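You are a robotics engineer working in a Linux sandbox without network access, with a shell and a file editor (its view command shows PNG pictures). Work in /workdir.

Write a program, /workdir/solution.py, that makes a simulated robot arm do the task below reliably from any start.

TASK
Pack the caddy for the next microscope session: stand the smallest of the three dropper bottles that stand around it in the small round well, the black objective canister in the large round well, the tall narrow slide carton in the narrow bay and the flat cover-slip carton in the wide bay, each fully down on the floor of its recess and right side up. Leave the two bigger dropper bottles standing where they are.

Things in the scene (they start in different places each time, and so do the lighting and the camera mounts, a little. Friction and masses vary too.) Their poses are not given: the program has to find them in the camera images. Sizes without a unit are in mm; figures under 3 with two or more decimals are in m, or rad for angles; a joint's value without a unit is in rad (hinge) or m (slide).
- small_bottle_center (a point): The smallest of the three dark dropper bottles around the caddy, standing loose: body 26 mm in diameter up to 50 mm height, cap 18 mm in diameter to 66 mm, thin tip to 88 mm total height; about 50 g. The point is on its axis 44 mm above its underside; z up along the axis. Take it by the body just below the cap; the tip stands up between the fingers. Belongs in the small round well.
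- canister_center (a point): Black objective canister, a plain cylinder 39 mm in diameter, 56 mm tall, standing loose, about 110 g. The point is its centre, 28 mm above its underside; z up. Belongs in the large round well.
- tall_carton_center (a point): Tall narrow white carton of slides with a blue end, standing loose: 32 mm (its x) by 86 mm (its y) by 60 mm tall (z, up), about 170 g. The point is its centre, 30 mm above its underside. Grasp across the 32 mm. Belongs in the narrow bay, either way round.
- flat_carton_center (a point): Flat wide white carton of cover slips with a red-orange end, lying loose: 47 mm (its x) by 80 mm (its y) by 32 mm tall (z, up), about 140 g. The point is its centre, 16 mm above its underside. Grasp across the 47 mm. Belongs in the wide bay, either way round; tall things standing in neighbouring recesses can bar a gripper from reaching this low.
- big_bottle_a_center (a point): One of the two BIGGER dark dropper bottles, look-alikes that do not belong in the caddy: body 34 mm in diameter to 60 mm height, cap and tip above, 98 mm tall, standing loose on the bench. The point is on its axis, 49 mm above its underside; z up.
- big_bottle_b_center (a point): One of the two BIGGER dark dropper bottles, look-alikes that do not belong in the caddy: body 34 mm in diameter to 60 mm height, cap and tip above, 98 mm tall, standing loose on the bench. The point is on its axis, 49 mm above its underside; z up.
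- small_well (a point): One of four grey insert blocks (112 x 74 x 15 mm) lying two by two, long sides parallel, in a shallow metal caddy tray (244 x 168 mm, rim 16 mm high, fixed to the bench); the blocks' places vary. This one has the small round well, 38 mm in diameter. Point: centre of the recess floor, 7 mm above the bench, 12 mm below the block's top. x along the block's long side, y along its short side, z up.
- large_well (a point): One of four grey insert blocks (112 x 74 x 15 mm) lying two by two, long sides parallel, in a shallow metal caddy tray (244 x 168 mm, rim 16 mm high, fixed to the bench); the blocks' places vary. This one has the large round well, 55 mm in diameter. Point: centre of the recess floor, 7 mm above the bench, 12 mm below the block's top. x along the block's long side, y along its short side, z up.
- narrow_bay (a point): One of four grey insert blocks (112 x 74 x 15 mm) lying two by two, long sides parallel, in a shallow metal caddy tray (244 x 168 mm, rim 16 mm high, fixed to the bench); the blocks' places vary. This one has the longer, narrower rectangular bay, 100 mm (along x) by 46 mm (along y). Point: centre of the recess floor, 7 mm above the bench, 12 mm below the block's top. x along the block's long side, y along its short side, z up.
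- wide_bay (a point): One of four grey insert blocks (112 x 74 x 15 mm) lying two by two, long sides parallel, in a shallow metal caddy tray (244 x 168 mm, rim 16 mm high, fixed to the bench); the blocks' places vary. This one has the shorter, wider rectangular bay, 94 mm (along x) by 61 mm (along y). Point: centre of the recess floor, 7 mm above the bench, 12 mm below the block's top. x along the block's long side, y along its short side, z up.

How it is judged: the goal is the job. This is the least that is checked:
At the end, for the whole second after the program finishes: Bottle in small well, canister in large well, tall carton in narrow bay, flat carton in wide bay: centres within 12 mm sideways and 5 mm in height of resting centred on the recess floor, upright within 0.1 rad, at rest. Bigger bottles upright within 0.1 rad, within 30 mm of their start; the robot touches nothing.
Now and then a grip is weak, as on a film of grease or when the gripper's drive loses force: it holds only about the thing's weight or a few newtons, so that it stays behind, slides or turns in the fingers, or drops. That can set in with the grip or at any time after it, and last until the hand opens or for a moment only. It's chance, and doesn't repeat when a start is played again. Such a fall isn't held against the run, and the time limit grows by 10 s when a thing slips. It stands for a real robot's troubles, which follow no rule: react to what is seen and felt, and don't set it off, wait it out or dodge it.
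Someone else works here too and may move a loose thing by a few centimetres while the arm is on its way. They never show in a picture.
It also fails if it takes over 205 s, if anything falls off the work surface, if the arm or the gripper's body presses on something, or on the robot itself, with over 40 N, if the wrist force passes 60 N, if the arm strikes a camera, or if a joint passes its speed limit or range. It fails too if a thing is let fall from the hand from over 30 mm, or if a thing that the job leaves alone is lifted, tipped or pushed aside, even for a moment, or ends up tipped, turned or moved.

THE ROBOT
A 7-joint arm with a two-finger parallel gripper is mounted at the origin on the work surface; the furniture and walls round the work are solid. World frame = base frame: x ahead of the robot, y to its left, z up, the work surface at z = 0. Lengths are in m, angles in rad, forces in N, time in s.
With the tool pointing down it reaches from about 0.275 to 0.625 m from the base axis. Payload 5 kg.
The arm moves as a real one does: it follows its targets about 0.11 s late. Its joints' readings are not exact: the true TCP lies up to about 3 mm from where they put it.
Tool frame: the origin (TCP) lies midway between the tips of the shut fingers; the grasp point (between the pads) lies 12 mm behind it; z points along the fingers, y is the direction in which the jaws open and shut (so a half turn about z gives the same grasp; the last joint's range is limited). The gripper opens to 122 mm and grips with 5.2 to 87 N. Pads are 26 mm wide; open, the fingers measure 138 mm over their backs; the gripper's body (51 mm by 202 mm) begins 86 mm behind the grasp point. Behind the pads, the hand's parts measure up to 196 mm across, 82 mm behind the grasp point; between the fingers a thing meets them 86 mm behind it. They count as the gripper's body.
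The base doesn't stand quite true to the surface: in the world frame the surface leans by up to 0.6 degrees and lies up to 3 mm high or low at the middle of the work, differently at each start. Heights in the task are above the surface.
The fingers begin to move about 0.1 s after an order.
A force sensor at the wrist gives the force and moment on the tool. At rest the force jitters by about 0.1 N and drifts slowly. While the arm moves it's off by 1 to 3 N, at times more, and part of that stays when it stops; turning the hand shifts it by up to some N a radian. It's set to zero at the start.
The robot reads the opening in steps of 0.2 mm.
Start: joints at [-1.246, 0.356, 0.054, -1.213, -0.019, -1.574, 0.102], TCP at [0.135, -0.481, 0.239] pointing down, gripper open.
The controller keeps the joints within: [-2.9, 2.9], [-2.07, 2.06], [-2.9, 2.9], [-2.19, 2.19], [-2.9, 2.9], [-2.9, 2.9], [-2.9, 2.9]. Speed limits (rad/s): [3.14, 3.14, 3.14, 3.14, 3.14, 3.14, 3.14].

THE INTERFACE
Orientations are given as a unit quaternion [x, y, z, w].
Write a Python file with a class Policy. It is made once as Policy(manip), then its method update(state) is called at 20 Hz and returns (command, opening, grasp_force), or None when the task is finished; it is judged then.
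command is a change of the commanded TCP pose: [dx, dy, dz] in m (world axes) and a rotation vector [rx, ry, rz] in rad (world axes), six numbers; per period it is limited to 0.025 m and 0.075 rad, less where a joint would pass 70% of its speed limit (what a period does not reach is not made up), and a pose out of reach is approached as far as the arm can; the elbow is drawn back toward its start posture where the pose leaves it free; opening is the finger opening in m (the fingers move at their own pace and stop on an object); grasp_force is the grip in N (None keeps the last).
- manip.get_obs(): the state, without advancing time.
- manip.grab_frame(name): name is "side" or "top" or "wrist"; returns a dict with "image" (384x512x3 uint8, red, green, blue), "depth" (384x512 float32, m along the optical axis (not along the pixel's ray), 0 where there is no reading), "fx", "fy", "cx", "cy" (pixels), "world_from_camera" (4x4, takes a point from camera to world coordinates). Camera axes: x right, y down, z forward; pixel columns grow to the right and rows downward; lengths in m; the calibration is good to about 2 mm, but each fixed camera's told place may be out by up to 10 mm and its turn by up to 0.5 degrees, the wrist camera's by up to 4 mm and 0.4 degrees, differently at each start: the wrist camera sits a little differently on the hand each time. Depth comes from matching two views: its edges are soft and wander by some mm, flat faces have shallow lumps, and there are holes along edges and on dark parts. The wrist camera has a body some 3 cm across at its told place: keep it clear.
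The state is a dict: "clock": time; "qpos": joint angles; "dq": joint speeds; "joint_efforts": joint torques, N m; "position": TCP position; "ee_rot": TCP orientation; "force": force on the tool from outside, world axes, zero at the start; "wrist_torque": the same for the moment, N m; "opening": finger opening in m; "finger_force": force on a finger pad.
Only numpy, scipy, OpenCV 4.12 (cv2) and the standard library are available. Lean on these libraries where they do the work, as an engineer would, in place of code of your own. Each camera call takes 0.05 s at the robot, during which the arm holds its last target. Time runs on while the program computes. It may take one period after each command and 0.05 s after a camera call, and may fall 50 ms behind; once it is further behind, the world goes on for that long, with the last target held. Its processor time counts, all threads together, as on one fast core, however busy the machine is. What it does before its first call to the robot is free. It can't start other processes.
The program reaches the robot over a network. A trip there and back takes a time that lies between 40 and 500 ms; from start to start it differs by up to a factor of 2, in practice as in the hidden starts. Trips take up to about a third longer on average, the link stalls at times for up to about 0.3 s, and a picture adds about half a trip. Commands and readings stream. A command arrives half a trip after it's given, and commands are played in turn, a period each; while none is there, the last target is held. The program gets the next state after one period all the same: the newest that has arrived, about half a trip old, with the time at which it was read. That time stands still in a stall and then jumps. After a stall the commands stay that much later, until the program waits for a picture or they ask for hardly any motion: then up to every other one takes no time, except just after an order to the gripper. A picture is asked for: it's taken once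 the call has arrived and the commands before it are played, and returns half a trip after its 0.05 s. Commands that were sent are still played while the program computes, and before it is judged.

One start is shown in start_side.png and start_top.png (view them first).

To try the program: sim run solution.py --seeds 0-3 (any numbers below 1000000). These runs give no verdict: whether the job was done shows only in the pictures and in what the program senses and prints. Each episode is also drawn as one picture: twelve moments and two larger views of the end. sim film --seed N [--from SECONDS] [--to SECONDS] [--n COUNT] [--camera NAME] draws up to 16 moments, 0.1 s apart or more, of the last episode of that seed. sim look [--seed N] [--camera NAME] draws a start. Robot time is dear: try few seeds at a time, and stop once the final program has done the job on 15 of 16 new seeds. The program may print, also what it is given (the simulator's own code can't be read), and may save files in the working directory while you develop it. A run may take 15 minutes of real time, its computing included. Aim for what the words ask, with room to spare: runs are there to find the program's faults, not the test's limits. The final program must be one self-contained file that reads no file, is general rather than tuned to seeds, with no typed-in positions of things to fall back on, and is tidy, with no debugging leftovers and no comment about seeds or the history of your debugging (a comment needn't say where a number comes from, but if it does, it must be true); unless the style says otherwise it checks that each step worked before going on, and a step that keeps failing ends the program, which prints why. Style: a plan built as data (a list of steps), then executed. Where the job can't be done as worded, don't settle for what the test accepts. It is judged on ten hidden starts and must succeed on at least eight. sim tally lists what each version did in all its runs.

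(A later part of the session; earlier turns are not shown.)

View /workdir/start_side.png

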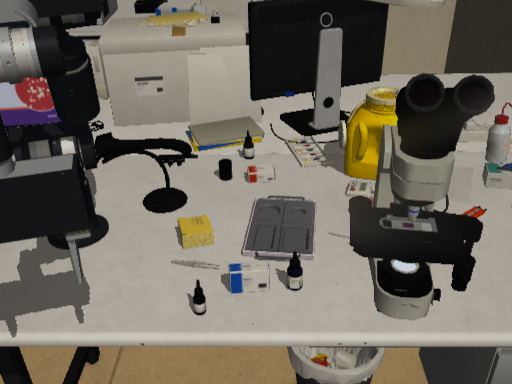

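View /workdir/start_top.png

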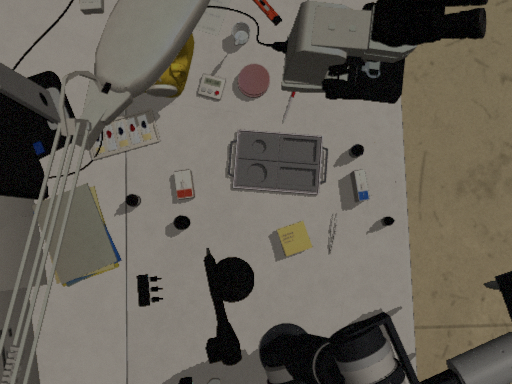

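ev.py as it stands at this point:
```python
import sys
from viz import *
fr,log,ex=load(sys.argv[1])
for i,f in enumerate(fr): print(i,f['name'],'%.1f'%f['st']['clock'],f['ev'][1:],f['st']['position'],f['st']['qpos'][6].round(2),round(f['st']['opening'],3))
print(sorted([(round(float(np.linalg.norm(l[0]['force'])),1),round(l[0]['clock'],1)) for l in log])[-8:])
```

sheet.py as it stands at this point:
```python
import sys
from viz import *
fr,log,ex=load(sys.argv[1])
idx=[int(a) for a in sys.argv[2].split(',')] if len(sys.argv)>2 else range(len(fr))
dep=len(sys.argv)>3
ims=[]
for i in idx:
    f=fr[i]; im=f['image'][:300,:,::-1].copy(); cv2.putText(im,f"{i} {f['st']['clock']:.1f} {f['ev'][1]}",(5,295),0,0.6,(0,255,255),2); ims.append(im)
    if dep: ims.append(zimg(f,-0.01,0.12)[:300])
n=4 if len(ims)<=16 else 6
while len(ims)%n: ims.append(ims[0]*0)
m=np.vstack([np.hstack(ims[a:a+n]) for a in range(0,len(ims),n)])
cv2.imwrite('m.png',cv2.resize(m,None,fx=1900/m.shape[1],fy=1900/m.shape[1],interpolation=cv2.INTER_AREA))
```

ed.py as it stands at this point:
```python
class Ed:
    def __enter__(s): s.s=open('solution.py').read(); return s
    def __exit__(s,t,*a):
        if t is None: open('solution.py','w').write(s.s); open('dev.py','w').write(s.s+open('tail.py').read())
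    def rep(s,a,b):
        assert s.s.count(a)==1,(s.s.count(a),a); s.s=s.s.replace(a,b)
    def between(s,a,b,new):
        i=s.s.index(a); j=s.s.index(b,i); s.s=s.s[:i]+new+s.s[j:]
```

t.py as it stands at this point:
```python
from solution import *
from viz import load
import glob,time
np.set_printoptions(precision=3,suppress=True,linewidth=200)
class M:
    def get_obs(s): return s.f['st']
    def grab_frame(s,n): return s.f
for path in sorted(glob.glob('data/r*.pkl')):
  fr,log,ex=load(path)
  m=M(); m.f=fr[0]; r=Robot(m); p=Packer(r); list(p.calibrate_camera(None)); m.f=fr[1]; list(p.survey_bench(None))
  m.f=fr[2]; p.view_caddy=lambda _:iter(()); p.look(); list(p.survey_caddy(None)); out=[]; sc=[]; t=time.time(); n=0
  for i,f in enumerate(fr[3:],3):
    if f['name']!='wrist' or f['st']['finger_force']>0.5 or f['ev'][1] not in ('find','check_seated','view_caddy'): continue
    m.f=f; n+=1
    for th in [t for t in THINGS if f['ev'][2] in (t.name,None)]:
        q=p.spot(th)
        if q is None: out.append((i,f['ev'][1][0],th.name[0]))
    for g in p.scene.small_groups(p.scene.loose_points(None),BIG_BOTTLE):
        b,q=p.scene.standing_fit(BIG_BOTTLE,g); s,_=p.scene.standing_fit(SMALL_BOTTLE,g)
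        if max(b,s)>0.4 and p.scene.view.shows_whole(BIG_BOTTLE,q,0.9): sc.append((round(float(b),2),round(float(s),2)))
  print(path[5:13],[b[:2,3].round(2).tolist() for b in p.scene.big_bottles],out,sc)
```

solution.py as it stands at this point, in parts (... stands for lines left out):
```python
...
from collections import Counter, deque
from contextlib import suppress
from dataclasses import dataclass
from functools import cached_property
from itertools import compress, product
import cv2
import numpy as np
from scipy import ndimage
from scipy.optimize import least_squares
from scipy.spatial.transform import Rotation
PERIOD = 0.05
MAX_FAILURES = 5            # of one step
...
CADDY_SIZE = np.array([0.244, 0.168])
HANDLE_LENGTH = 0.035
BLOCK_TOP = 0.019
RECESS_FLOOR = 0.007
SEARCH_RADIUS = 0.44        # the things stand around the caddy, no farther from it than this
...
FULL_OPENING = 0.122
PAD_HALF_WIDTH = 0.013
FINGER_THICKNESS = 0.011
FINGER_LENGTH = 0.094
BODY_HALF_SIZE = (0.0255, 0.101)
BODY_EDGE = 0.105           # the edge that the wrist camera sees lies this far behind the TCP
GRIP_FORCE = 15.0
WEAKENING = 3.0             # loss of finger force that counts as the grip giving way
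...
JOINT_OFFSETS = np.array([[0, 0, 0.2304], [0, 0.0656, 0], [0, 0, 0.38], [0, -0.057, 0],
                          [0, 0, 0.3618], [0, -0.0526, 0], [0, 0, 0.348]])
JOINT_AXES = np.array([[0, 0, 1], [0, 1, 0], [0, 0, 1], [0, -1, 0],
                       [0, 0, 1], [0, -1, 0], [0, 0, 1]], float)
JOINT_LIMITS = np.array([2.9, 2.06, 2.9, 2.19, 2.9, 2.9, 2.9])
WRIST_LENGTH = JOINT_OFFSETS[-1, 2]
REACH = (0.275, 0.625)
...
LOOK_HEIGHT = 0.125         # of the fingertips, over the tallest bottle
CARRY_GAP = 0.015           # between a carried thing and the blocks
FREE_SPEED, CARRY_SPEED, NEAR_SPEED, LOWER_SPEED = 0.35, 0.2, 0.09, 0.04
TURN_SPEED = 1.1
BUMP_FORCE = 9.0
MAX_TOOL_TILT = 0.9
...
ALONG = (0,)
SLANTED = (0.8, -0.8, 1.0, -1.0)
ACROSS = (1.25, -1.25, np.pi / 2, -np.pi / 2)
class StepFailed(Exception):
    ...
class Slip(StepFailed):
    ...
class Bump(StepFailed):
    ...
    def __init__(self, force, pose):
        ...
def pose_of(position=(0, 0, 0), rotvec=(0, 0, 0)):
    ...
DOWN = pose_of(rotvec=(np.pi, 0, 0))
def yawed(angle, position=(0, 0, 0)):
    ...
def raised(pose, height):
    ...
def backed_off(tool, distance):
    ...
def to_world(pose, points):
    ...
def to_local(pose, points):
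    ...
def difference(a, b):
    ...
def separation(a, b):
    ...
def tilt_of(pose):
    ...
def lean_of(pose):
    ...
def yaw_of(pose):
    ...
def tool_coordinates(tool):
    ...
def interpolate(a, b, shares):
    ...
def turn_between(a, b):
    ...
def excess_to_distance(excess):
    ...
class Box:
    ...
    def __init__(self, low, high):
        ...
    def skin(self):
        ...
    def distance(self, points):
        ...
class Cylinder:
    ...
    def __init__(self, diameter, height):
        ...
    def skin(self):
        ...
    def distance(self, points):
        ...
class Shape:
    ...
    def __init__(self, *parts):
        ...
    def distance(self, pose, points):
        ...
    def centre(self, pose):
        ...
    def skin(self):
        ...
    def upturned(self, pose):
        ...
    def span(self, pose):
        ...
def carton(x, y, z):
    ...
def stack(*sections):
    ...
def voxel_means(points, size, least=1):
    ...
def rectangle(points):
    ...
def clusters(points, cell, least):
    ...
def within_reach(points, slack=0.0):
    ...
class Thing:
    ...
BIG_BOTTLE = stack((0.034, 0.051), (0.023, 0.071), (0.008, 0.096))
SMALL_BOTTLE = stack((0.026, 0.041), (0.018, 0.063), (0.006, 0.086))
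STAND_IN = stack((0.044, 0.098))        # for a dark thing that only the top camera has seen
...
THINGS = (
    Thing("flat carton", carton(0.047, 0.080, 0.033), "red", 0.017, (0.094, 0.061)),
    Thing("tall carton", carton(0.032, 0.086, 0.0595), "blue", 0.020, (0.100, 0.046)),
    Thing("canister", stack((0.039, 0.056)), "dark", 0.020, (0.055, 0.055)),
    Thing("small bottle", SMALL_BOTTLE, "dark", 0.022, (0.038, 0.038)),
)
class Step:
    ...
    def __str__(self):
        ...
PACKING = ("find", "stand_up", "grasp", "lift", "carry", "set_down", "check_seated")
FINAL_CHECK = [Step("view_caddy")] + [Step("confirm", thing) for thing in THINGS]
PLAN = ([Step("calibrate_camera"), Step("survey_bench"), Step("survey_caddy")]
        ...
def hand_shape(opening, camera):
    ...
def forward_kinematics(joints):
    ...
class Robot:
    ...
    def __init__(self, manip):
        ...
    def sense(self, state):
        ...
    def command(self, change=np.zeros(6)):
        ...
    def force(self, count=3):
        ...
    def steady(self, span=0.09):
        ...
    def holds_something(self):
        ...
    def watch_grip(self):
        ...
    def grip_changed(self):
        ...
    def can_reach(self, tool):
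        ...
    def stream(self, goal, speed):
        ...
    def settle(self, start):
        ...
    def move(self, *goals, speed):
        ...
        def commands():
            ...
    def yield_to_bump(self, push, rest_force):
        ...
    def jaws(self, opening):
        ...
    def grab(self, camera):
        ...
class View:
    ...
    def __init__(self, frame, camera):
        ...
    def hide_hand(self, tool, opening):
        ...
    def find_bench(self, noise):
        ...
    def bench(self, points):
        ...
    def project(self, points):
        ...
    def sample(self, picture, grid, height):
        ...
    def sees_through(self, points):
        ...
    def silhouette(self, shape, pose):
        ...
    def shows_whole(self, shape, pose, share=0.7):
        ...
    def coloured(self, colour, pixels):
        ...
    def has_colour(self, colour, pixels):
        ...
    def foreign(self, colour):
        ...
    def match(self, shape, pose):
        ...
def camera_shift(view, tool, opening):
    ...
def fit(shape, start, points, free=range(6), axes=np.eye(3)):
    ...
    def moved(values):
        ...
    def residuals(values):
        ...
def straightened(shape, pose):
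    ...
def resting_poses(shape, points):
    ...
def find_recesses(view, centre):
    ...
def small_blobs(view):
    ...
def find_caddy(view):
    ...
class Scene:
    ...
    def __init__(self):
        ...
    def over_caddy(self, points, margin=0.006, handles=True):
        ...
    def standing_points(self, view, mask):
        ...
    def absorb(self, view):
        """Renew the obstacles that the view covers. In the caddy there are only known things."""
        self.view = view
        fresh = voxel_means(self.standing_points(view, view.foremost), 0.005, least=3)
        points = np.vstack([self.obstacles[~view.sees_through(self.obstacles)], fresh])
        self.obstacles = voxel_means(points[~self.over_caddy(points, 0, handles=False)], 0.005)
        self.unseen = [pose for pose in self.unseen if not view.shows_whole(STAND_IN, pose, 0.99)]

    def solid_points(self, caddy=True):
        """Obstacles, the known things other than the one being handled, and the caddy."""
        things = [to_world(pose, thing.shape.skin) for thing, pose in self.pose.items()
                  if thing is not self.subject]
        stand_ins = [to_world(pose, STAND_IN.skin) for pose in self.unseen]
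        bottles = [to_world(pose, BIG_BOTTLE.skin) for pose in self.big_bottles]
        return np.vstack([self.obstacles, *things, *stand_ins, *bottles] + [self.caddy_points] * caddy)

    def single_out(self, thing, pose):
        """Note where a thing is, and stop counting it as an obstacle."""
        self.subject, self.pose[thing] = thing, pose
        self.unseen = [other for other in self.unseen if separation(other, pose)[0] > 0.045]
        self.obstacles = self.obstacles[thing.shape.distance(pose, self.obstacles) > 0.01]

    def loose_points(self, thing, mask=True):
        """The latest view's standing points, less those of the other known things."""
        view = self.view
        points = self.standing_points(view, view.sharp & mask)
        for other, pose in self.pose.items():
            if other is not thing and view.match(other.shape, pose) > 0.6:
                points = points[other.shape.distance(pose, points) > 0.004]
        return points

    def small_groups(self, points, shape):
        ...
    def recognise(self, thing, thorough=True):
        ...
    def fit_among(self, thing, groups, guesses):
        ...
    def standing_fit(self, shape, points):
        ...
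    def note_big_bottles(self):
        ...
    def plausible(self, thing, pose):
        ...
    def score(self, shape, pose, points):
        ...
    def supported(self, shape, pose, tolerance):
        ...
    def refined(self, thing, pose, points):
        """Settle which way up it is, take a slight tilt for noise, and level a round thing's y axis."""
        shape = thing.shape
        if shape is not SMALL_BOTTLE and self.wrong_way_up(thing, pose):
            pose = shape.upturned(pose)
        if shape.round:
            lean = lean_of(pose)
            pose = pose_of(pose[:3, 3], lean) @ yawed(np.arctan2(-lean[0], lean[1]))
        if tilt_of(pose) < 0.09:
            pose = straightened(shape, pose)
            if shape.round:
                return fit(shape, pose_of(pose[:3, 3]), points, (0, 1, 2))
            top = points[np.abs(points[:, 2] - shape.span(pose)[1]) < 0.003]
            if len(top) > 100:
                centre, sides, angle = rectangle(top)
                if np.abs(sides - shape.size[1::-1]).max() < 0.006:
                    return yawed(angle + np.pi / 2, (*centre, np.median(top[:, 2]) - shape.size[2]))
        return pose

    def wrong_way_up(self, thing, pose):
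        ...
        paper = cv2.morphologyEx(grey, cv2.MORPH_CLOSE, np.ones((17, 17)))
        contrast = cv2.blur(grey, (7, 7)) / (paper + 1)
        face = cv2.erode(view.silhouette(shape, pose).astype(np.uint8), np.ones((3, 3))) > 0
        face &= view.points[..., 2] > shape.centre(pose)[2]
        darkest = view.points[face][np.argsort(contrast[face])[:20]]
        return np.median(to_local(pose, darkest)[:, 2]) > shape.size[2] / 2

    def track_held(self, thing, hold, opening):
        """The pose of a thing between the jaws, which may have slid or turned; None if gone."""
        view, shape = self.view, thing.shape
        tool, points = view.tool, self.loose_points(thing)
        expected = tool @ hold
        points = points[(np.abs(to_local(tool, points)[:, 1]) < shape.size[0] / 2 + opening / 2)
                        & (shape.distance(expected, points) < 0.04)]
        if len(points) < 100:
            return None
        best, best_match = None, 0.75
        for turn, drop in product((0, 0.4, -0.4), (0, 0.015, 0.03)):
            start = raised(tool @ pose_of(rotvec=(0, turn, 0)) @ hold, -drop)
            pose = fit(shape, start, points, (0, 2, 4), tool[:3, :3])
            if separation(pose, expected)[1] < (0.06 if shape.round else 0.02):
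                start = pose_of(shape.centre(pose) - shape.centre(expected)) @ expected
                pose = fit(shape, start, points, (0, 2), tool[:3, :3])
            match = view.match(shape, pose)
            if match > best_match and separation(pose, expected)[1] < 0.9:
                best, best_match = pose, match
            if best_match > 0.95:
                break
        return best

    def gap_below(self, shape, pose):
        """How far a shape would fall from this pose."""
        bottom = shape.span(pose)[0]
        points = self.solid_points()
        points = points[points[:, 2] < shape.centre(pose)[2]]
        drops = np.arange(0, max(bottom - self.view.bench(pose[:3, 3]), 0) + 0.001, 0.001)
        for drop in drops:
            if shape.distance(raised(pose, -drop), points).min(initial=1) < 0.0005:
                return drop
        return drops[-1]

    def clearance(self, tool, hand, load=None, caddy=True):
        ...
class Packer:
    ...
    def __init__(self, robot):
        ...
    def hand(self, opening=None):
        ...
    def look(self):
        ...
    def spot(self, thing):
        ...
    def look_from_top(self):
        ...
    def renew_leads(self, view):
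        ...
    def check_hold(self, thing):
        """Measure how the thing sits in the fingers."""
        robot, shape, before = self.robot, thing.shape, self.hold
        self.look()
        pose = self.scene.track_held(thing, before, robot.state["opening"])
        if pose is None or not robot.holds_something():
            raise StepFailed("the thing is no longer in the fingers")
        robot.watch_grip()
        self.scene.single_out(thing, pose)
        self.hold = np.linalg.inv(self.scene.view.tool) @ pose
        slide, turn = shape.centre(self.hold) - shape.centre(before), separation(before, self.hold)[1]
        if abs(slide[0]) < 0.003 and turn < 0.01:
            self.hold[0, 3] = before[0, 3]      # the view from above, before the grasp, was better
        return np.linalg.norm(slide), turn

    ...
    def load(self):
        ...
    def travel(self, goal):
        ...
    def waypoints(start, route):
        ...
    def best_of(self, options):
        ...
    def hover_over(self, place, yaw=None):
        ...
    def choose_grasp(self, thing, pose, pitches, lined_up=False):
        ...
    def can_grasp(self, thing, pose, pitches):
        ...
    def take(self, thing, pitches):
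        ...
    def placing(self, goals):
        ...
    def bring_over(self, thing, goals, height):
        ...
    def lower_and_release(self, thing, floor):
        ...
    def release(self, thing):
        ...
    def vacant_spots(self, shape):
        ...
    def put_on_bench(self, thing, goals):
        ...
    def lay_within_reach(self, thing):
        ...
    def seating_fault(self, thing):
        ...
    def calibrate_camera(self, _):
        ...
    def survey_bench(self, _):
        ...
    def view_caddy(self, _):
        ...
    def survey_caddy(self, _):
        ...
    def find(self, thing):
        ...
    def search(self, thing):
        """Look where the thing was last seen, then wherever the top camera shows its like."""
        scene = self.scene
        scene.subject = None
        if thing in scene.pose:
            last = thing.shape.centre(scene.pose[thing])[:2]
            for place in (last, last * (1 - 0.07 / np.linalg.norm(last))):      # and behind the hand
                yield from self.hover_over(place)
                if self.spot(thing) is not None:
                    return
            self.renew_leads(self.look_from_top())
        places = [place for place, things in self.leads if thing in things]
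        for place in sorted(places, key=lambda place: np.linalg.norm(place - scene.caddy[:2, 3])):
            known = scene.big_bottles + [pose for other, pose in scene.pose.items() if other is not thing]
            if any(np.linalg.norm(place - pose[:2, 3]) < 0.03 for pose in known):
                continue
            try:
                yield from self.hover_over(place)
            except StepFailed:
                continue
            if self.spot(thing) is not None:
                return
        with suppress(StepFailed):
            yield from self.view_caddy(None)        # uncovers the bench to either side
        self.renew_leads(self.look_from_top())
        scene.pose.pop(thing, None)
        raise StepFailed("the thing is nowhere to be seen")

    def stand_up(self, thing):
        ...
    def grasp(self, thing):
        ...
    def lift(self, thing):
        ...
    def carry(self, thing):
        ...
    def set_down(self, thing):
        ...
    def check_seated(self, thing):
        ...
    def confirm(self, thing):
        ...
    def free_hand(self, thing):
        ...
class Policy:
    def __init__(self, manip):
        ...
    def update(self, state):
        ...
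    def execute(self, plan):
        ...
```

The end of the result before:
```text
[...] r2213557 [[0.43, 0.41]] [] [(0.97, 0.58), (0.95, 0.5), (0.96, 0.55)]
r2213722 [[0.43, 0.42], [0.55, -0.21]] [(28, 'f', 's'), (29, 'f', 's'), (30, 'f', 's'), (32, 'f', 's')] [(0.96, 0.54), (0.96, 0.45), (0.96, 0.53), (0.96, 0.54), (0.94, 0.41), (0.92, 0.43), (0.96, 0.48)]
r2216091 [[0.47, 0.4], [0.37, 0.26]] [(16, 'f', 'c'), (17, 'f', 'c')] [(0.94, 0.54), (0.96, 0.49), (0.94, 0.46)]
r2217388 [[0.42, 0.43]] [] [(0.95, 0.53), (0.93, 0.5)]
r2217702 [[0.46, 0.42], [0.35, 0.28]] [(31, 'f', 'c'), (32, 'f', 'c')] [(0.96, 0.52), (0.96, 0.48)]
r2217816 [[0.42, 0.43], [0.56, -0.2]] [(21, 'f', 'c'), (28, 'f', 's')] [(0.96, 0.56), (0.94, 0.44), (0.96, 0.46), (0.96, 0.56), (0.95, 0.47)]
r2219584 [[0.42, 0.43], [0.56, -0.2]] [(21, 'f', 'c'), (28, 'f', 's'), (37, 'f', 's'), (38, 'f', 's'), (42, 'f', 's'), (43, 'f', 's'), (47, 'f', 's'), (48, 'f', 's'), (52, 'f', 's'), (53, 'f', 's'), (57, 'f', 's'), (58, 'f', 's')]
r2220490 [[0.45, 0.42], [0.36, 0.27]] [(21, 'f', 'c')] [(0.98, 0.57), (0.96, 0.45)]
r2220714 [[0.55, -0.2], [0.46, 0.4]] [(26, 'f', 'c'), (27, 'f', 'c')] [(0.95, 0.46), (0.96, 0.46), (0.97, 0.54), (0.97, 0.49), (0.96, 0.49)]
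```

```bash
cd /workdir; awk 'length>115' solution.py | wc -l; md5sum solution.py; sim run solution.py --seeds 101-108
```

```text
0
927057139fe4a250307143b84b6f6e6c  solution.py
seed 101: ran (109.66 s, 2.42 s of it while the program computed)
  peaks (forces smoothed over 0.04 s; joint_speed as a share of its limit): {'wrist_N': 2.68, 'joint_speed': 0.43}
  printed:
    39.5 s: lift (tall carton) failed: the thing slid 33 mm and turned 0.00 rad
    108.0 s: the caddy is packed.
seed 102: ran (88.8 s, 2.58 s of it while the program computed)
  peaks (forces smoothed over 0.04 s; joint_speed as a share of its limit): {'wrist_N': 11.24, 'joint_speed': 0.42}; upsets: ['small_bottle was moved 26 mm at 6.3 s']
  printed:
    87.2 s: the caddy is packed.
seed 103: ran (90.53 s, 2.32 s of it while the program computed)
  peaks (forces smoothed over 0.04 s; joint_speed as a share of its limit): {'wrist_N': 10.68, 'joint_speed': 0.48}; upsets: ['small_bottle was moved 18 mm at 2.7 s']
  printed:
    88.9 s: the caddy is packed.
seed 104: ran (83.38 s, 2.2 s of it while the program computed)
  peaks (forces smoothed over 0.04 s; joint_speed as a share of its limit): {'wrist_N': 2.65, 'joint_speed': 0.59}
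  printed:
    81.8 s: the caddy is packed.
seed 105: ran (89.06 s, 2.65 s of it while the program computed)
  peaks (forces smoothed over 0.04 s; joint_speed as a share of its limit): {'wrist_N': 3.74, 'joint_speed': 0.56}; upsets: ['small_bottle was moved 29 mm at 24.4 s']
  printed:
    87.5 s: the caddy is packed.
seed 106: ran (96.09 s, 3.52 s of it while the program computed)
  peaks (forces smoothed over 0.04 s; joint_speed as a share of its limit): {'wrist_N': 7.73, 'joint_speed': 0.49}
  printed:
    34.0 s: lift (tall carton) failed: the thing is no longer in the fingers
    47.9 s: lift (tall carton) failed: the thing is no longer in the fingers
    61.6 s: lift (tall carton) failed: the thing is no longer in the fingers
    75.2 s: lift (tall carton) failed: the thing is no longer in the fingers
    88.8 s: lift (tall carton) failed: the thing is no longer in the fingers
    Giving up: lift (tall carton) has failed 5 times, last because the thing is no longer in the fingers.
seed 107: ran (87.39 s, 2.38 s of it while the program computed)
  peaks (forces smoothed over 0.04 s; joint_speed as a share of its limit): {'wrist_N': 5.67, 'joint_speed': 0.42}
  printed:
    85.8 s: the caddy is packed.
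seed 108: ran (95.95 s, 2.75 s of it while the program computed)
  peaks (forces smoothed over 0.04 s; joint_speed as a share of its limit): {'wrist_N': 2.84, 'joint_speed': 0.46}; upsets: ['small_bottle was moved 27 mm at 2.4 s']
  printed:
    74.6 s: lift (small bottle) failed: the grip gave way
    94.4 s: the caddy is packed.
seed 101 drawn, picture: /workdir/pics/film_36_101.png
seed 102 drawn, picture: /workdir/pics/film_36_102.png
seed 103 drawn, picture: /workdir/pics/film_36_103.png
seed 104 drawn, picture: /workdir/pics/film_36_104.png
seed 105 drawn, picture: /workdir/pics/film_36_105.png
seed 106 drawn, picture: /workdir/pics/film_36_106.png
seed 107 drawn, picture: /workdir/pics/film_36_107.png
seed 108 drawn, picture: /workdir/pics/film_36_108.png
8 run
```

```bash
cd /workdir; cat solution.py tail.py > dev.py; (cat dev.py; echo "MAX_FAILURES=1") > dev2.py; sim run dev2.py --seeds 106 | tee out.txt; f=$(grep -o 'data/r.*pkl' out.txt); python3 ev.py $f | tail -8; python3 sheet.py $f 9,10,11,12 d
```

View /workdir/m.png

```text
seed 106: ran (41.44 s, 1.41 s of it while the program computed)
  peaks (forces smoothed over 0.04 s; joint_speed as a share of its limit): {'wrist_N': 10.28, 'joint_speed': 0.49}
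  printed:
    0.8 > survey_caddy 
    5.9 > find flat carton
    8.5 > grasp flat carton
       hold[6] d [ 0.  0. -0.] turn 0.000 c [0.  0.  0.3] match 0.99 op 46.1 ff 15.0
    14.8 > carry flat carton
       hold[7] d [ 0. -0.  0.] turn 0.000 c [ 0.  -0.   0.3] match 0.99 op 46.1 ff 15.0
    18.5 > set_down flat carton
    22.2 > check_seated flat carton
       seat[8] flat carton [0.2 0.7] h 0.1 tilt 0.00 yaw -0.014
    22.8 > find tall carton
    27.6 > grasp tall carton
    34.0 s: lift (tall carton) failed: the thing is no longer in the fingers
    Giving up: lift (tall carton) has failed 1 times, last because the thing is no longer in the fingers.
    saved data/r2224571.pkl
seed 106 drawn, picture: /workdir/pics/film_37_106.png
1 run
7 wrist 18.5 ('carry', 'flat carton') [0.5754 0.0553 0.0508] 1.74 0.046
8 wrist 22.8 ('check_seated', 'flat carton') [0.5761 0.0556 0.0608] 1.78 0.065
9 wrist 27.6 ('find', 'tall carton') [ 0.4318 -0.206   0.1245] -0.12 0.122
10 wrist 29.3 ('grasp', 'tall carton') [ 0.451  -0.2119  0.0749] -0.23 0.102
11 wrist 31.3 ('grasp', 'tall carton') [ 0.4523 -0.2114  0.0181] -0.24 0.102
12 wrist 34.0 ('lift', 'tall carton') [ 0.4527 -0.2115  0.0538] -0.25 0.03
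13 wrist 34.5 ('lift', 'tall carton') [ 0.4527 -0.2115  0.0538] -0.25 0.03
[(4.7, 6.6), (5.9, 20.5), (7.6, 20.5), (8.6, 20.6), (10.0, 20.6), (10.4, 20.7), (10.4, 20.8), (10.9, 20.7)]
```

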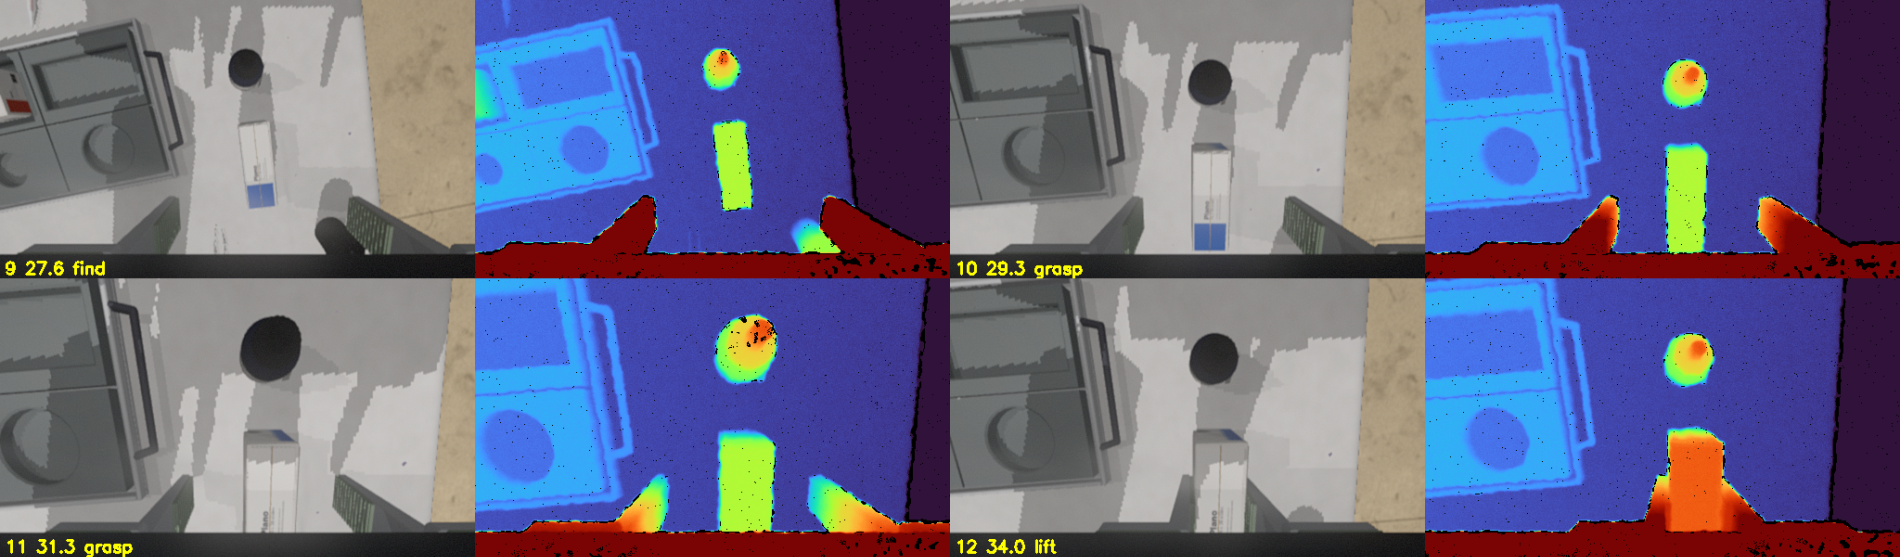

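```bash
cd /workdir; python3 - <<'E'
from ed import Ed
with Ed() as e:
    e.rep('''        for other, pose in self.pose.items():
            if other is not thing and view.match(other.shape, pose) > 0.6:
                points = points[other.shape.distance(pose, points) > 0.004]
        return points
''','''        for shape, pose in self.known_besides(thing):
            if view.match(shape, pose) > 0.6:
                points = points[shape.distance(pose, points) > 0.004]
        return points
''')
    e.between('    def solid_points','    def single_out','''    def known_besides(self, thing):
        """Shape and pose of the other things and of the big bottles."""
        return ([(other.shape, pose) for other, pose in self.pose.items() if other is not thing]
                + [(BIG_BOTTLE, pose) for pose in self.big_bottles])

    def solid_points(self, caddy=True):
        """Obstacles, the known things other than the one being handled, and the caddy."""
        solids = self.known_besides(self.subject) + [(STAND_IN, pose) for pose in self.unseen]
        skins = [to_world(pose, shape.skin) for shape, pose in solids]
        return np.vstack([self.obstacles, *skins] + [self.caddy_points] * caddy)

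''')
    e.rep('''            known = scene.big_bottles + [pose for other, pose in scene.pose.items() if other is not thing]
            if any(np.linalg.norm(place - pose[:2, 3]) < 0.03 for pose in known):
''','''            if any(np.linalg.norm(place - pose[:2, 3]) < 0.03 for _, pose in scene.known_besides(thing)):
''')
    e.between('    def track_held','    def gap_below','''    def track_held(self, thing, hold):
        """The pose of a thing between the jaws, which may have slid or turned; None if gone."""
        view, shape = self.view, thing.shape
        tool, points = view.tool, self.loose_points(thing)
        expected = tool @ hold

        def slid(start, free):
            near = points[shape.distance(start, points) < 0.01]
            return fit(shape, start, near, free, tool[:3, :3]) if len(near) > 100 else start

        best, best_match = None, 0.75
        for turn, drop in product((0, 0.35, -0.35), (0, 0.012, 0.024, 0.036)):
            start = raised(tool @ pose_of(rotvec=(0, turn, 0)) @ hold, -drop)
            pose = slid(slid(start, (0, 2, 4)), (0, 2, 4))
            if separation(pose, expected)[1] < (0.06 if shape.round else 0.02):
                pose = slid(pose_of(shape.centre(pose) - shape.centre(expected)) @ expected, (0, 2))
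            match = view.match(shape, pose)
            if match > best_match and separation(pose, expected)[1] < 0.9:
                best, best_match = pose, match
            if best_match > 0.95:
                break
        return best

''')
    e.rep('track_held(thing, before, robot.state["opening"])','track_held(thing, before)')
E
cat > t3.py <<'E'
exec(open('t.py').read().split('for path')[0])
for path in sorted(glob.glob('data/r*.pkl')):
  fr,log,ex=load(path)
  m=M(); m.f=fr[0]; r=Robot(m); p=Packer(r); list(p.calibrate_camera(None)); m.f=fr[1]; list(p.survey_bench(None))
  m.f=fr[2]; p.view_caddy=lambda _:iter(()); p.look(); list(p.survey_caddy(None)); out=[]; n=0; ds=[]
  for i,f in enumerate(fr[3:],3):
    if f['name']!='wrist' or f['st']['finger_force']<0.5: continue
    m.f=f; th=[t for t in THINGS if t.name==f['ev'][2]][0]; p.look(); T=p.scene.view.tool
    if tilt_of(T@DOWN)>0.03 or T[2,3]<0.045: continue
    h=np.linalg.inv(T)@yawed(yaw_of(T@DOWN)+np.pi/2,T[:3,3]-(0,0,th.grip_height))
    q=p.scene.track_held(th,h); n+=1
    if q is None: out.append((i,th.name[0],None,round(f['st']['opening'],3)))
    else:
        d=1000*(th.shape.centre(np.linalg.inv(T)@q)-th.shape.centre(h)); mt=p.scene.view.match(th.shape,q); tn=separation(q,T@h)[1]
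        if np.abs(d).max()>3 or mt<0.96 or tn>0.01: out.append((i,th.name[0],d.round(1).tolist(),round(float(tn),2),round(float(mt),2)))
  print(path[5:13],n,out)
E
python3 t3.py
```

```text
r2212420 8 [(6, 'f', [-2.0, 0.0, 4.0], 0.0, 0.99), (13, 't', [-2.0, -0.0, 34.2], 0.0, 0.98), (14, 't', [-1.9, -0.0, 34.3], 0.0, 0.98)]
r2212764 8 []
r2213557 10 [(7, 'f', [-0.9, -0.0, 6.4], 0.0, 1.0), (8, 'f', [-0.7, 0.0, 6.4], 0.0, 1.0), (14, 't', [-0.4, -0.0, 26.9], 0.0, 0.97), (15, 't', [-0.2, -0.0, 26.9], 0.0, 0.96), (30, 's', [1.4, -0.0, -0.3], 0.0, 0.95), (31, 's', [1.5, 0.0, -0.2], 0.0, 0.95)]
r2213722 9 [(25, 'c', None, 0.041), (26, 'c', None, 0.041)]
r2216091 8 [(34, 's', [-0.5, 0.0, -0.2], 0.0, 0.96)]
r2217388 12 [(13, 't', [36.9, -0.0, 13.7], 0.0, 0.84), (14, 't', [37.1, 0.0, 13.6], 0.0, 0.84)]
r2217702 10 []
r2217816 9 [(13, 't', [9.6, 0.0, 22.8], 0.14, 0.92), (14, 't', [9.6, 0.0, 22.9], 0.15, 0.92), (26, 'c', [0.1, -0.0, 3.5], 0.0, 1.0)]
r2219584 9 [(13, 't', [16.3, 0.0, 14.3], 0.09, 0.99), (14, 't', [16.5, 0.0, 14.2], 0.09, 0.99)]
r2220490 12 [(26, 'c', [0.5, 0.0, 32.3], 0.0, 1.0), (27, 'c', [0.3, 0.0, 32.3], 0.0, 0.99)]
r2220714 12 [(18, 't', [-0.6, -0.0, 31.6], 0.0, 0.99), (19, 't', [-0.6, -0.0, 31.7], 0.0, 0.99)]
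r2224571 4 []
```

```bash
cd /workdir; md5sum solution.py; sim run solution.py --seeds 106; sim run solution.py --seeds 201-208
```

```text
76c649638c1d0ff047e5221fe7b6290d  solution.py
seed 106: ran (84.9 s, 2.2 s of it while the program computed)
  peaks (forces smoothed over 0.04 s; joint_speed as a share of its limit): {'wrist_N': 9.87, 'joint_speed': 0.49}
  printed:
    18.1 s: while carrying the flat carton, the grip gave way
    83.4 s: the caddy is packed.
seed 106 drawn, picture: /workdir/pics/film_38_106.png
1 run
seed 201: ran (85.82 s, 2.06 s of it while the program computed)
  peaks (forces smoothed over 0.04 s; joint_speed as a share of its limit): {'wrist_N': 7.97, 'joint_speed': 0.5}
  printed:
    84.2 s: the caddy is packed.
seed 202: ran (85.18 s, 2.37 s of it while the program computed)
  peaks (forces smoothed over 0.04 s; joint_speed as a share of its limit): {'wrist_N': 11.52, 'joint_speed': 0.44}
  printed:
    83.6 s: the caddy is packed.
seed 203: ran (118.27 s, 2.64 s of it while the program computed)
  peaks (forces smoothed over 0.04 s; joint_speed as a share of its limit): {'wrist_N': 4.68, 'joint_speed': 0.44}; upsets: ['small_bottle was moved 23 mm at 7.6 s']
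  printed:
    39.7 s: lift (tall carton) failed: the thing slid 33 mm and turned 0.00 rad
    116.5 s: the caddy is packed.
seed 204: ran (92.5 s, 2.71 s of it while the program computed)
  peaks (forces smoothed over 0.04 s; joint_speed as a share of its limit): {'wrist_N': 2.94, 'joint_speed': 0.47}
  printed:
    90.8 s: the caddy is packed.
seed 205: ran (89.64 s, 2.08 s of it while the program computed)
  peaks (forces smoothed over 0.04 s; joint_speed as a share of its limit): {'wrist_N': 4.45, 'joint_speed': 0.54}; upsets: ['small_bottle was moved 21 mm at 3.0 s']
  printed:
    88.0 s: the caddy is packed.
seed 206: ran (87.89 s, 2.27 s of it while the program computed)
  peaks (forces smoothed over 0.04 s; joint_speed as a share of its limit): {'wrist_N': 10.14, 'joint_speed': 0.46}; upsets: ['small_bottle was moved 22 mm at 7.4 s']
  printed:
    86.2 s: the caddy is packed.
seed 207: ran (115.57 s, 4.47 s of it while the program computed)
  peaks (forces smoothed over 0.04 s; joint_speed as a share of its limit): {'wrist_N': 10.96, 'joint_speed': 0.68}; upsets: ['small_bottle was moved 16 mm at 6.4 s']
  printed:
    86.5 s: check_seated (small bottle) failed: the thing sits 19 mm aside, 3 mm high and tilted by 0.42 rad
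    108.0 s: check_seated (small bottle) failed: the thing sits 3 mm aside, -0 mm high and tilted by 0.10 rad
    113.9 s: the caddy is packed.
seed 208: ran (86.83 s, 2.48 s of it while the program computed)
  peaks (forces smoothed over 0.04 s; joint_speed as a share of its limit): {'wrist_N': 6.55, 'joint_speed': 0.49}
  printed:
    85.3 s: the caddy is packed.
seed 201 drawn, picture: /workdir/pics/film_46_201.png
seed 202 drawn, picture: /workdir/pics/film_46_202.png
seed 203 drawn, picture: /workdir/pics/film_46_203.png
seed 204 drawn, picture: /workdir/pics/film_46_204.png
seed 205 drawn, picture: /workdir/pics/film_46_205.png
seed 206 drawn, picture: /workdir/pics/film_46_206.png
seed 207 drawn, picture: /workdir/pics/film_46_207.png
seed 208 drawn, picture: /workdir/pics/film_46_208.png
8 run
```

```bash
cd /workdir; sim film --seed 207 --from 76 --to 87 --n 16 --camera wrist; sim film --seed 207 --from 88 --to 112 --n 16 --camera wrist
```

```text
picture: /workdir/pics/part_1_207.png
picture: /workdir/pics/part_2_207.png
```

View /workdir/pics/part_1_207.png

View /workdir/pics/part_2_207.png

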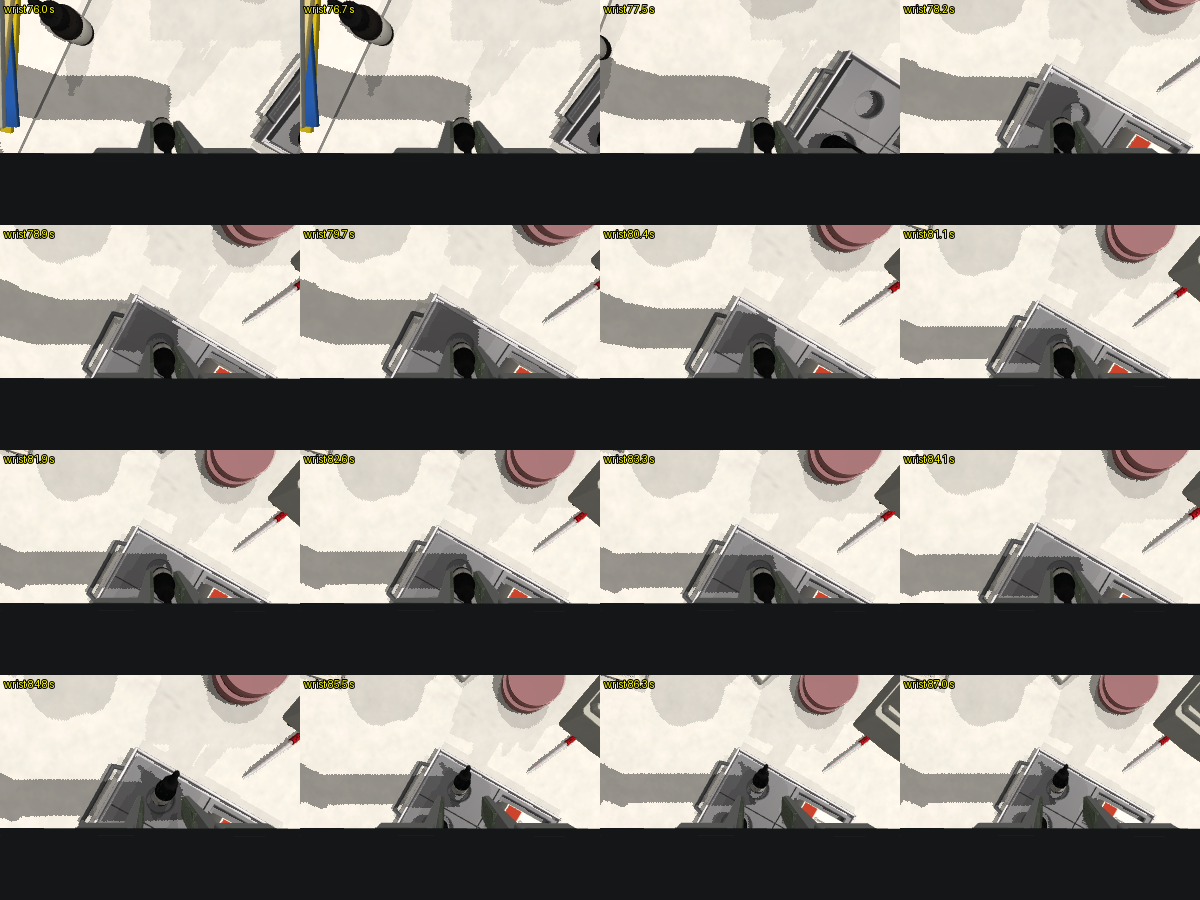

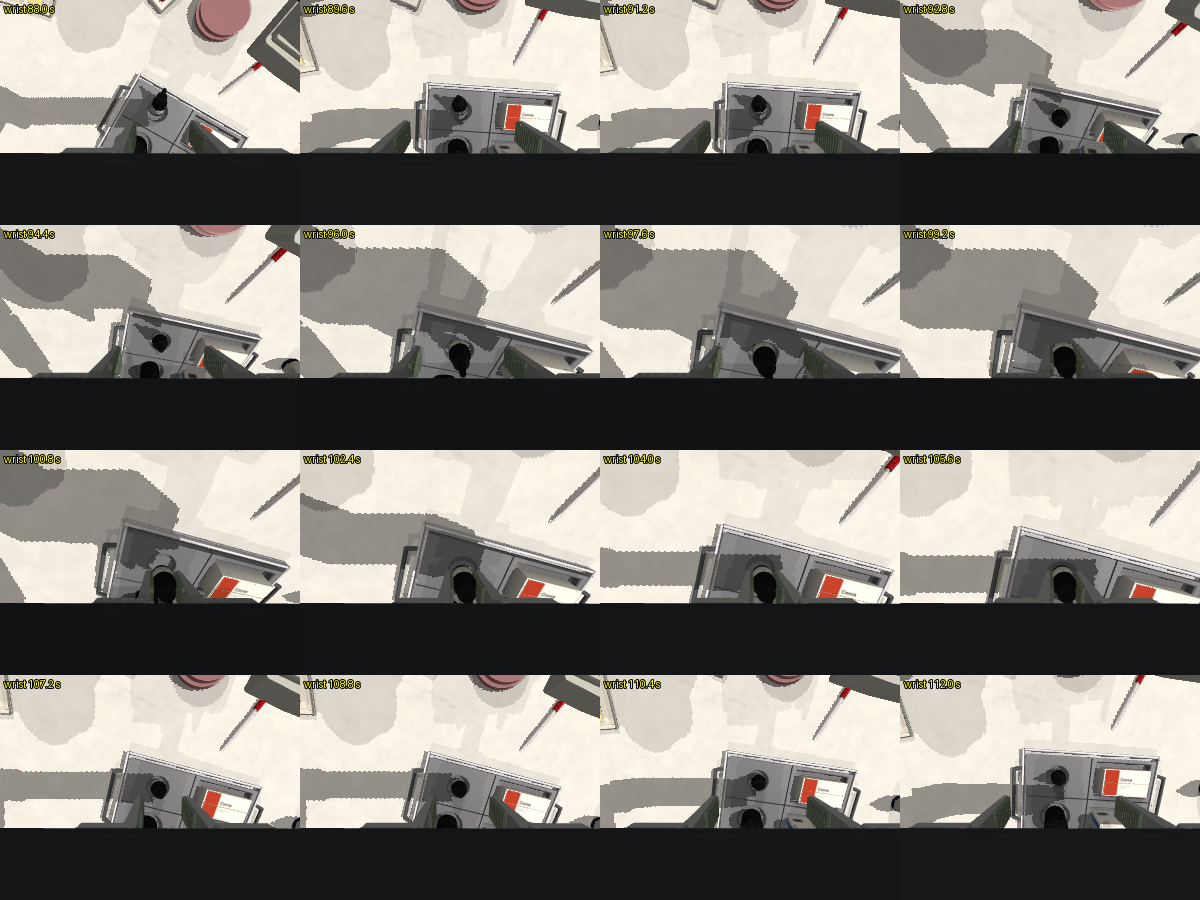

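```bash
cd /workdir; cat solution.py tail.py > dev.py; (cat dev.py; echo "PLAN[:]=[s for s in PLAN if s.thing is None or s.thing.name=='small bottle']") > dev2.py; sim run dev2.py --seeds 207 | tee out.txt; cat > t3.py <<'E'
exec(open('t.py').read().split('for path')[0])
for path in sorted(glob.glob('data/r*.pkl')):
  fr,log,ex=load(path)
  m=M(); m.f=fr[0]; r=Robot(m); p=Packer(r); list(p.calibrate_camera(None)); m.f=fr[1]; list(p.survey_bench(None))
  m.f=fr[2]; p.view_caddy=lambda _:iter(()); p.look(); list(p.survey_caddy(None))
  for i,f in enumerate(fr[3:],3):
    if f['name']!='wrist' or f['st']['finger_force']<0.5 or f['ev'][2]!='small bottle': continue
    m.f=f; th=THINGS[3]; sh=th.shape; p.look(); v=p.scene.view; T=v.tool
    if tilt_of(T@DOWN)>0.03 or T[2,3]<0.045: continue
    h=np.linalg.inv(T)@yawed(0,T[:3,3]-(0,0,th.grip_height)); pts=p.scene.loose_points(th); o=[]
    for tn in (-0.35,-0.2,-0.1,0,0.1,0.2,0.35):
        q=T@pose_of((0,0,-0.012),(0,tn,0))@pose_of((0,0,0.012))@h
        for _ in range(2): q=fit(sh,q,pts[sh.distance(q,pts)<0.01],(0,2),T[:3,:3])
        near=pts[sh.distance(T@h,pts)<0.012]
        o.append('%.2f/%.2f'%(v.match(sh,q),np.mean(np.abs(sh.distance(q,near))<0.002)))
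    q=p.scene.track_held(th,h)
    print(path[5:13],i,' '.join(o),'-> %.2f'%separation(q,T@h)[1])
E
python3 t3.py
```

```text
seed 207: ran (33.05 s, 1.4 s of it while the program computed)
  peaks (forces smoothed over 0.04 s; joint_speed as a share of its limit): {'wrist_N': 1.66, 'joint_speed': 0.21}; upsets: ['small_bottle was moved 16 mm at 10.4 s']
  printed:
    1.0 > survey_caddy 
    5.7 > find small bottle
    12.4 > grasp small bottle
       hold[7] d [ 0.  -0.  -0.4] turn 0.000 c [  0.4  -0.  -21.4] match 0.98 op 24.2 ff 15.0
    20.3 > carry small bottle
       hold[8] d [ 0. -0.  0.] turn 0.000 c [  0.4  -0.  -21.4] match 0.97 op 24.2 ff 15.0
    24.4 > set_down small bottle
    28.1 > check_seated small bottle
       seat[9] small bottle [0.3 0.5] h 0.0 tilt 0.00 
       seat[10] small bottle [ 1.5 -0.2] h -0.3 tilt 0.00 
    31.4 s: the caddy is packed.
    saved data/r2228300.pkl
seed 207 drawn, picture: /workdir/pics/film_47_207.png
1 run
r2212420 30 0.77/0.51 0.90/0.76 0.99/0.94 0.96/0.99 0.59/0.68 0.38/0.53 0.28/0.46 -> 0.00
r2212764 27 0.71/0.52 0.88/0.69 0.94/0.82 0.99/0.98 0.81/0.85 0.61/0.62 0.39/0.48 -> 0.00
r2212764 44 0.73/0.55 0.91/0.71 0.96/0.90 0.98/0.98 0.76/0.83 0.49/0.59 0.35/0.47 -> 0.00
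r2212764 45 0.73/0.53 0.89/0.71 0.97/0.91 0.98/0.98 0.72/0.76 0.48/0.59 0.35/0.45 -> 0.00
r2213557 30 0.80/0.52 0.95/0.76 0.98/0.94 0.95/0.97 0.59/0.67 0.44/0.60 0.33/0.52 -> 0.00
r2213557 31 0.82/0.52 0.94/0.79 0.99/0.96 0.94/0.94 0.60/0.66 0.42/0.54 0.31/0.45 -> 0.00
r2213722 36 0.71/0.48 0.87/0.63 0.93/0.82 0.99/0.99 0.80/0.83 0.57/0.62 0.40/0.49 -> 0.00
r2213722 37 0.73/0.53 0.86/0.66 0.95/0.84 0.99/0.99 0.83/0.86 0.57/0.61 0.36/0.45 -> 0.00
r2216091 27 0.75/0.50 0.89/0.71 0.98/0.89 0.97/0.99 0.73/0.80 0.50/0.59 0.35/0.46 -> 0.00
r2216091 33 0.73/0.52 0.88/0.73 0.98/0.96 0.96/0.93 0.69/0.77 0.49/0.58 0.32/0.45 -> 0.00
r2216091 34 0.75/0.57 0.91/0.78 0.98/0.96 0.96/0.95 0.67/0.76 0.47/0.55 0.33/0.43 -> 0.00
r2217388 30 0.72/0.50 0.91/0.71 0.98/0.89 0.99/0.99 0.77/0.80 0.50/0.59 0.37/0.46 -> 0.00
r2217388 41 0.77/0.56 0.92/0.77 0.99/0.99 0.98/0.98 0.66/0.70 0.48/0.61 0.35/0.49 -> 0.00
r2217388 42 0.77/0.48 0.92/0.73 0.99/0.97 0.97/0.96 0.52/0.56 0.41/0.51 0.31/0.45 -> 0.00
r2217702 42 0.75/0.52 0.89/0.69 0.95/0.83 0.99/0.99 0.80/0.81 0.49/0.56 0.34/0.45 -> 0.00
r2217702 53 0.74/0.50 0.87/0.66 0.94/0.89 0.99/0.99 0.74/0.78 0.53/0.61 0.38/0.48 -> 0.00
r2217702 54 0.71/0.55 0.85/0.67 0.97/0.90 1.00/0.99 0.82/0.85 0.59/0.65 0.39/0.49 -> 0.00
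r2217816 32 0.72/0.52 0.86/0.66 0.92/0.79 0.99/0.98 0.82/0.86 0.60/0.59 0.38/0.49 -> 0.00
r2219584 32 0.71/0.52 0.85/0.65 0.94/0.79 0.99/0.98 0.82/0.86 0.54/0.60 0.38/0.50 -> 0.00
r2220490 37 0.71/0.49 0.88/0.64 0.95/0.87 0.98/1.00 0.74/0.79 0.52/0.55 0.34/0.41 -> 0.00
r2220490 38 0.69/0.50 0.87/0.64 0.94/0.87 0.98/0.99 0.77/0.81 0.52/0.62 0.38/0.51 -> 0.00
r2220714 43 0.71/0.52 0.89/0.67 0.96/0.87 0.99/1.00 0.82/0.85 0.53/0.57 0.39/0.48 -> 0.00
r2220714 44 0.69/0.53 0.88/0.67 0.96/0.88 0.99/1.00 0.78/0.85 0.50/0.61 0.39/0.52 -> 0.00
r2228300 7 0.79/0.59 0.93/0.80 0.99/0.97 0.98/0.95 0.61/0.68 0.48/0.64 0.35/0.51 -> 0.00
r2228300 8 0.80/0.57 0.92/0.82 0.99/0.97 0.96/0.92 0.64/0.69 0.47/0.60 0.33/0.47 -> 0.00
```

```bash
cd /workdir; python3 - <<'E'
from ed import Ed
with Ed() as e:
    e.between('        def slid(start, free):','    def gap_below','''        def best_fit(turns, free):
            fits = []
            for turn, drop in product(turns, (0, 0.012, 0.024, 0.036)):
                pose = raised(tool @ pose_of(rotvec=(0, turn, 0)) @ hold, -drop)
                for _ in range(2):
                    near = points[shape.distance(pose, points) < 0.01]
                    if len(near) > 100:
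                        pose = fit(shape, pose, near, free, tool[:3, :3])
                fits.append((view.match(shape, pose) * (separation(pose, expected)[1] < 0.9), pose))
                if fits[-1][0] > 0.95:
                    break
            return max(fits, key=lambda scored: scored[0])

        # A turn is hard to see on a round thing: believe it only if a mere slide will not do.
        match, pose = best_fit((0,), (0, 2))
        if match < 0.88:
            turned_match, turned = best_fit((0, 0.35, -0.35), (0, 2, 4))
            if turned_match > match + 0.07:
                match, pose = turned_match, turned
        return pose if match > 0.75 else None

''')
    e.rep('        if tilt_of(pose) < 0.09:\n','        if tilt_of(pose) < (0.16 if shape.round else 0.09):     # less than any ledge would cause\n')
E
python3 t3.py | awk '{print $NF}' | sort | uniq -c; python3 - <<'E'
s=open('/workdir/t.py').read().split('for path')[0]+'''
for path in sorted(glob.glob('data/r*.pkl')):
  fr,log,ex=load(path)
  m=M(); m.f=fr[0]; r=Robot(m); p=Packer(r); list(p.calibrate_camera(None)); m.f=fr[1]; list(p.survey_bench(None))
  m.f=fr[2]; p.view_caddy=lambda _:iter(()); p.look(); list(p.survey_caddy(None)); out=[]; n=0
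  for i,f in enumerate(fr[3:],3):
    if f['name']!='wrist' or f['st']['finger_force']<0.5: continue
    m.f=f; th=[t for t in THINGS if t.name==f['ev'][2]][0]; p.look(); T=p.scene.view.tool
    if tilt_of(T@DOWN)>0.03 or T[2,3]<0.045: continue
    h=np.linalg.inv(T)@yawed(yaw_of(T@DOWN)+np.pi/2,T[:3,3]-(0,0,th.grip_height))
    q=p.scene.track_held(th,h); n+=1
    if q is None: out.append((i,th.name[0],None)); continue
    d=1000*(th.shape.centre(np.linalg.inv(T)@q)-th.shape.centre(h)); mt=p.scene.view.match(th.shape,q); tn=separation(q,T@h)[1]
    if np.abs(d).max()>3 or mt<0.94 or tn>0.01: out.append((i,th.name[0],d.round(1).tolist(),round(float(tn),2),round(float(mt),2)))
  print(path[5:13],n,out)
'''
exec(s)
E
md5sum solution.py; sim run solution.py --seeds 301-308
```

```text
     25 0.00
r2212420 8 [(6, 'f', [-2.0, 0.0, 4.0], 0.0, 0.99), (13, 't', [-2.0, -0.0, 34.2], 0.0, 0.98), (14, 't', [-1.8, -0.0, 34.3], 0.0, 0.98)]
r2212764 8 []
r2213557 10 [(7, 'f', [-0.9, -0.0, 6.4], 0.0, 1.0), (8, 'f', [-0.7, -0.0, 6.4], 0.0, 1.0), (14, 't', [-0.4, 0.0, 26.9], 0.0, 0.97), (15, 't', [-0.3, -0.0, 26.9], 0.0, 0.96)]
r2213722 9 [(25, 'c', None), (26, 'c', None)]
r2216091 8 []
r2217388 12 [(13, 't', None), (14, 't', None)]
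r2217702 10 []
r2217816 9 [(13, 't', [9.6, 0.0, 22.8], 0.14, 0.92), (14, 't', [9.6, 0.0, 22.9], 0.15, 0.92), (26, 'c', [0.1, 0.0, 3.5], 0.0, 1.0)]
r2219584 9 [(13, 't', [16.3, 0.0, 14.3], 0.09, 0.99), (14, 't', [16.5, 0.0, 14.2], 0.09, 0.99)]
r2220490 12 [(26, 'c', [0.5, 0.0, 32.3], 0.0, 1.0), (27, 'c', [0.3, 0.0, 32.3], 0.0, 0.99)]
r2220714 12 [(18, 't', [-0.6, -0.0, 31.6], 0.0, 0.99), (19, 't', [-0.6, -0.0, 31.7], 0.0, 0.99)]
r2224571 4 []
r2228300 2 []
e4854f79c3dee7f921fd40f9e78cc0f0  solution.py
seed 301: ran (43.32 s, 1.81 s of it while the program computed)
  peaks (forces smoothed over 0.04 s; joint_speed as a share of its limit): {'wrist_N': 3.22, 'joint_speed': 0.2}; upsets: ['small_bottle was moved 23 mm at 7.3 s']
  printed:
    13.5 s: find (flat carton) failed: the thing is nowhere to be seen
    20.1 s: find (flat carton) failed: the thing is nowhere to be seen
    27.6 s: find (flat carton) failed: the thing is nowhere to be seen
    34.7 s: find (flat carton) failed: the thing is nowhere to be seen
    41.8 s: find (flat carton) failed: the thing is nowhere to be seen
    Giving up: find (flat carton) has failed 5 times, last because the thing is nowhere to be seen.
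seed 302: ran (106.56 s, 3.51 s of it while the program computed)
  peaks (forces smoothed over 0.04 s; joint_speed as a share of its limit): {'wrist_N': 5.94, 'joint_speed': 0.44}; upsets: ['small_bottle was moved 35 mm at 3.4 s']
  printed:
    56.4 s: grasp (canister) failed: lost sight of the thing
    104.9 s: the caddy is packed.
seed 303: ran (89.98 s, 2.39 s of it while the program computed)
  peaks (forces smoothed over 0.04 s; joint_speed as a share of its limit): {'wrist_N': 3.04, 'joint_speed': 0.45}
  printed:
    88.4 s: the caddy is packed.
seed 304: ran (94.06 s, 2.33 s of it while the program computed)
  peaks (forces smoothed over 0.04 s; joint_speed as a share of its limit): {'wrist_N': 5.29, 'joint_speed': 0.51}
  printed:
    92.4 s: the caddy is packed.
seed 305: ran (86.19 s, 2.31 s of it while the program computed)
  peaks (forces smoothed over 0.04 s; joint_speed as a share of its limit): {'wrist_N': 7.41, 'joint_speed': 0.45}; upsets: ['small_bottle was moved 32 mm at 2.2 s']
  printed:
    84.6 s: the caddy is packed.
seed 306: ran (109.74 s, 3.57 s of it while the program computed)
  peaks (forces smoothed over 0.04 s; joint_speed as a share of its limit): {'wrist_N': 15.64, 'joint_speed': 0.45}; upsets: ['small_bottle was moved 31 mm at 4.1 s']
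  printed:
    33.6 s: lift (tall carton) failed: the thing slid 36 mm and turned 0.00 rad
    58.8 s: grasp (canister) failed: lost sight of the thing
    108.2 s: the caddy is packed.
seed 307: ran (90.79 s, 2.42 s of it while the program computed)
  peaks (forces smoothed over 0.04 s; joint_speed as a share of its limit): {'wrist_N': 7.11, 'joint_speed': 0.56}
  printed:
    89.2 s: the caddy is packed.
seed 308: ran (92.37 s, 2.12 s of it while the program computed)
  peaks (forces smoothed over 0.04 s; joint_speed as a share of its limit): {'wrist_N': 2.66, 'joint_speed': 0.49}; upsets: ['small_bottle was moved 21 mm at 3.7 s']
  printed:
    90.7 s: the caddy is packed.
seed 301 drawn, picture: /workdir/pics/film_55_301.png
seed 302 drawn, picture: /workdir/pics/film_55_302.png
seed 303 drawn, picture: /workdir/pics/film_55_303.png
seed 304 drawn, picture: /workdir/pics/film_55_304.png
seed 305 drawn, picture: /workdir/pics/film_55_305.png
seed 306 drawn, picture: /workdir/pics/film_55_306.png
seed 307 drawn, picture: /workdir/pics/film_55_307.png
seed 308 drawn, picture: /workdir/pics/film_55_308.png
8 run
```

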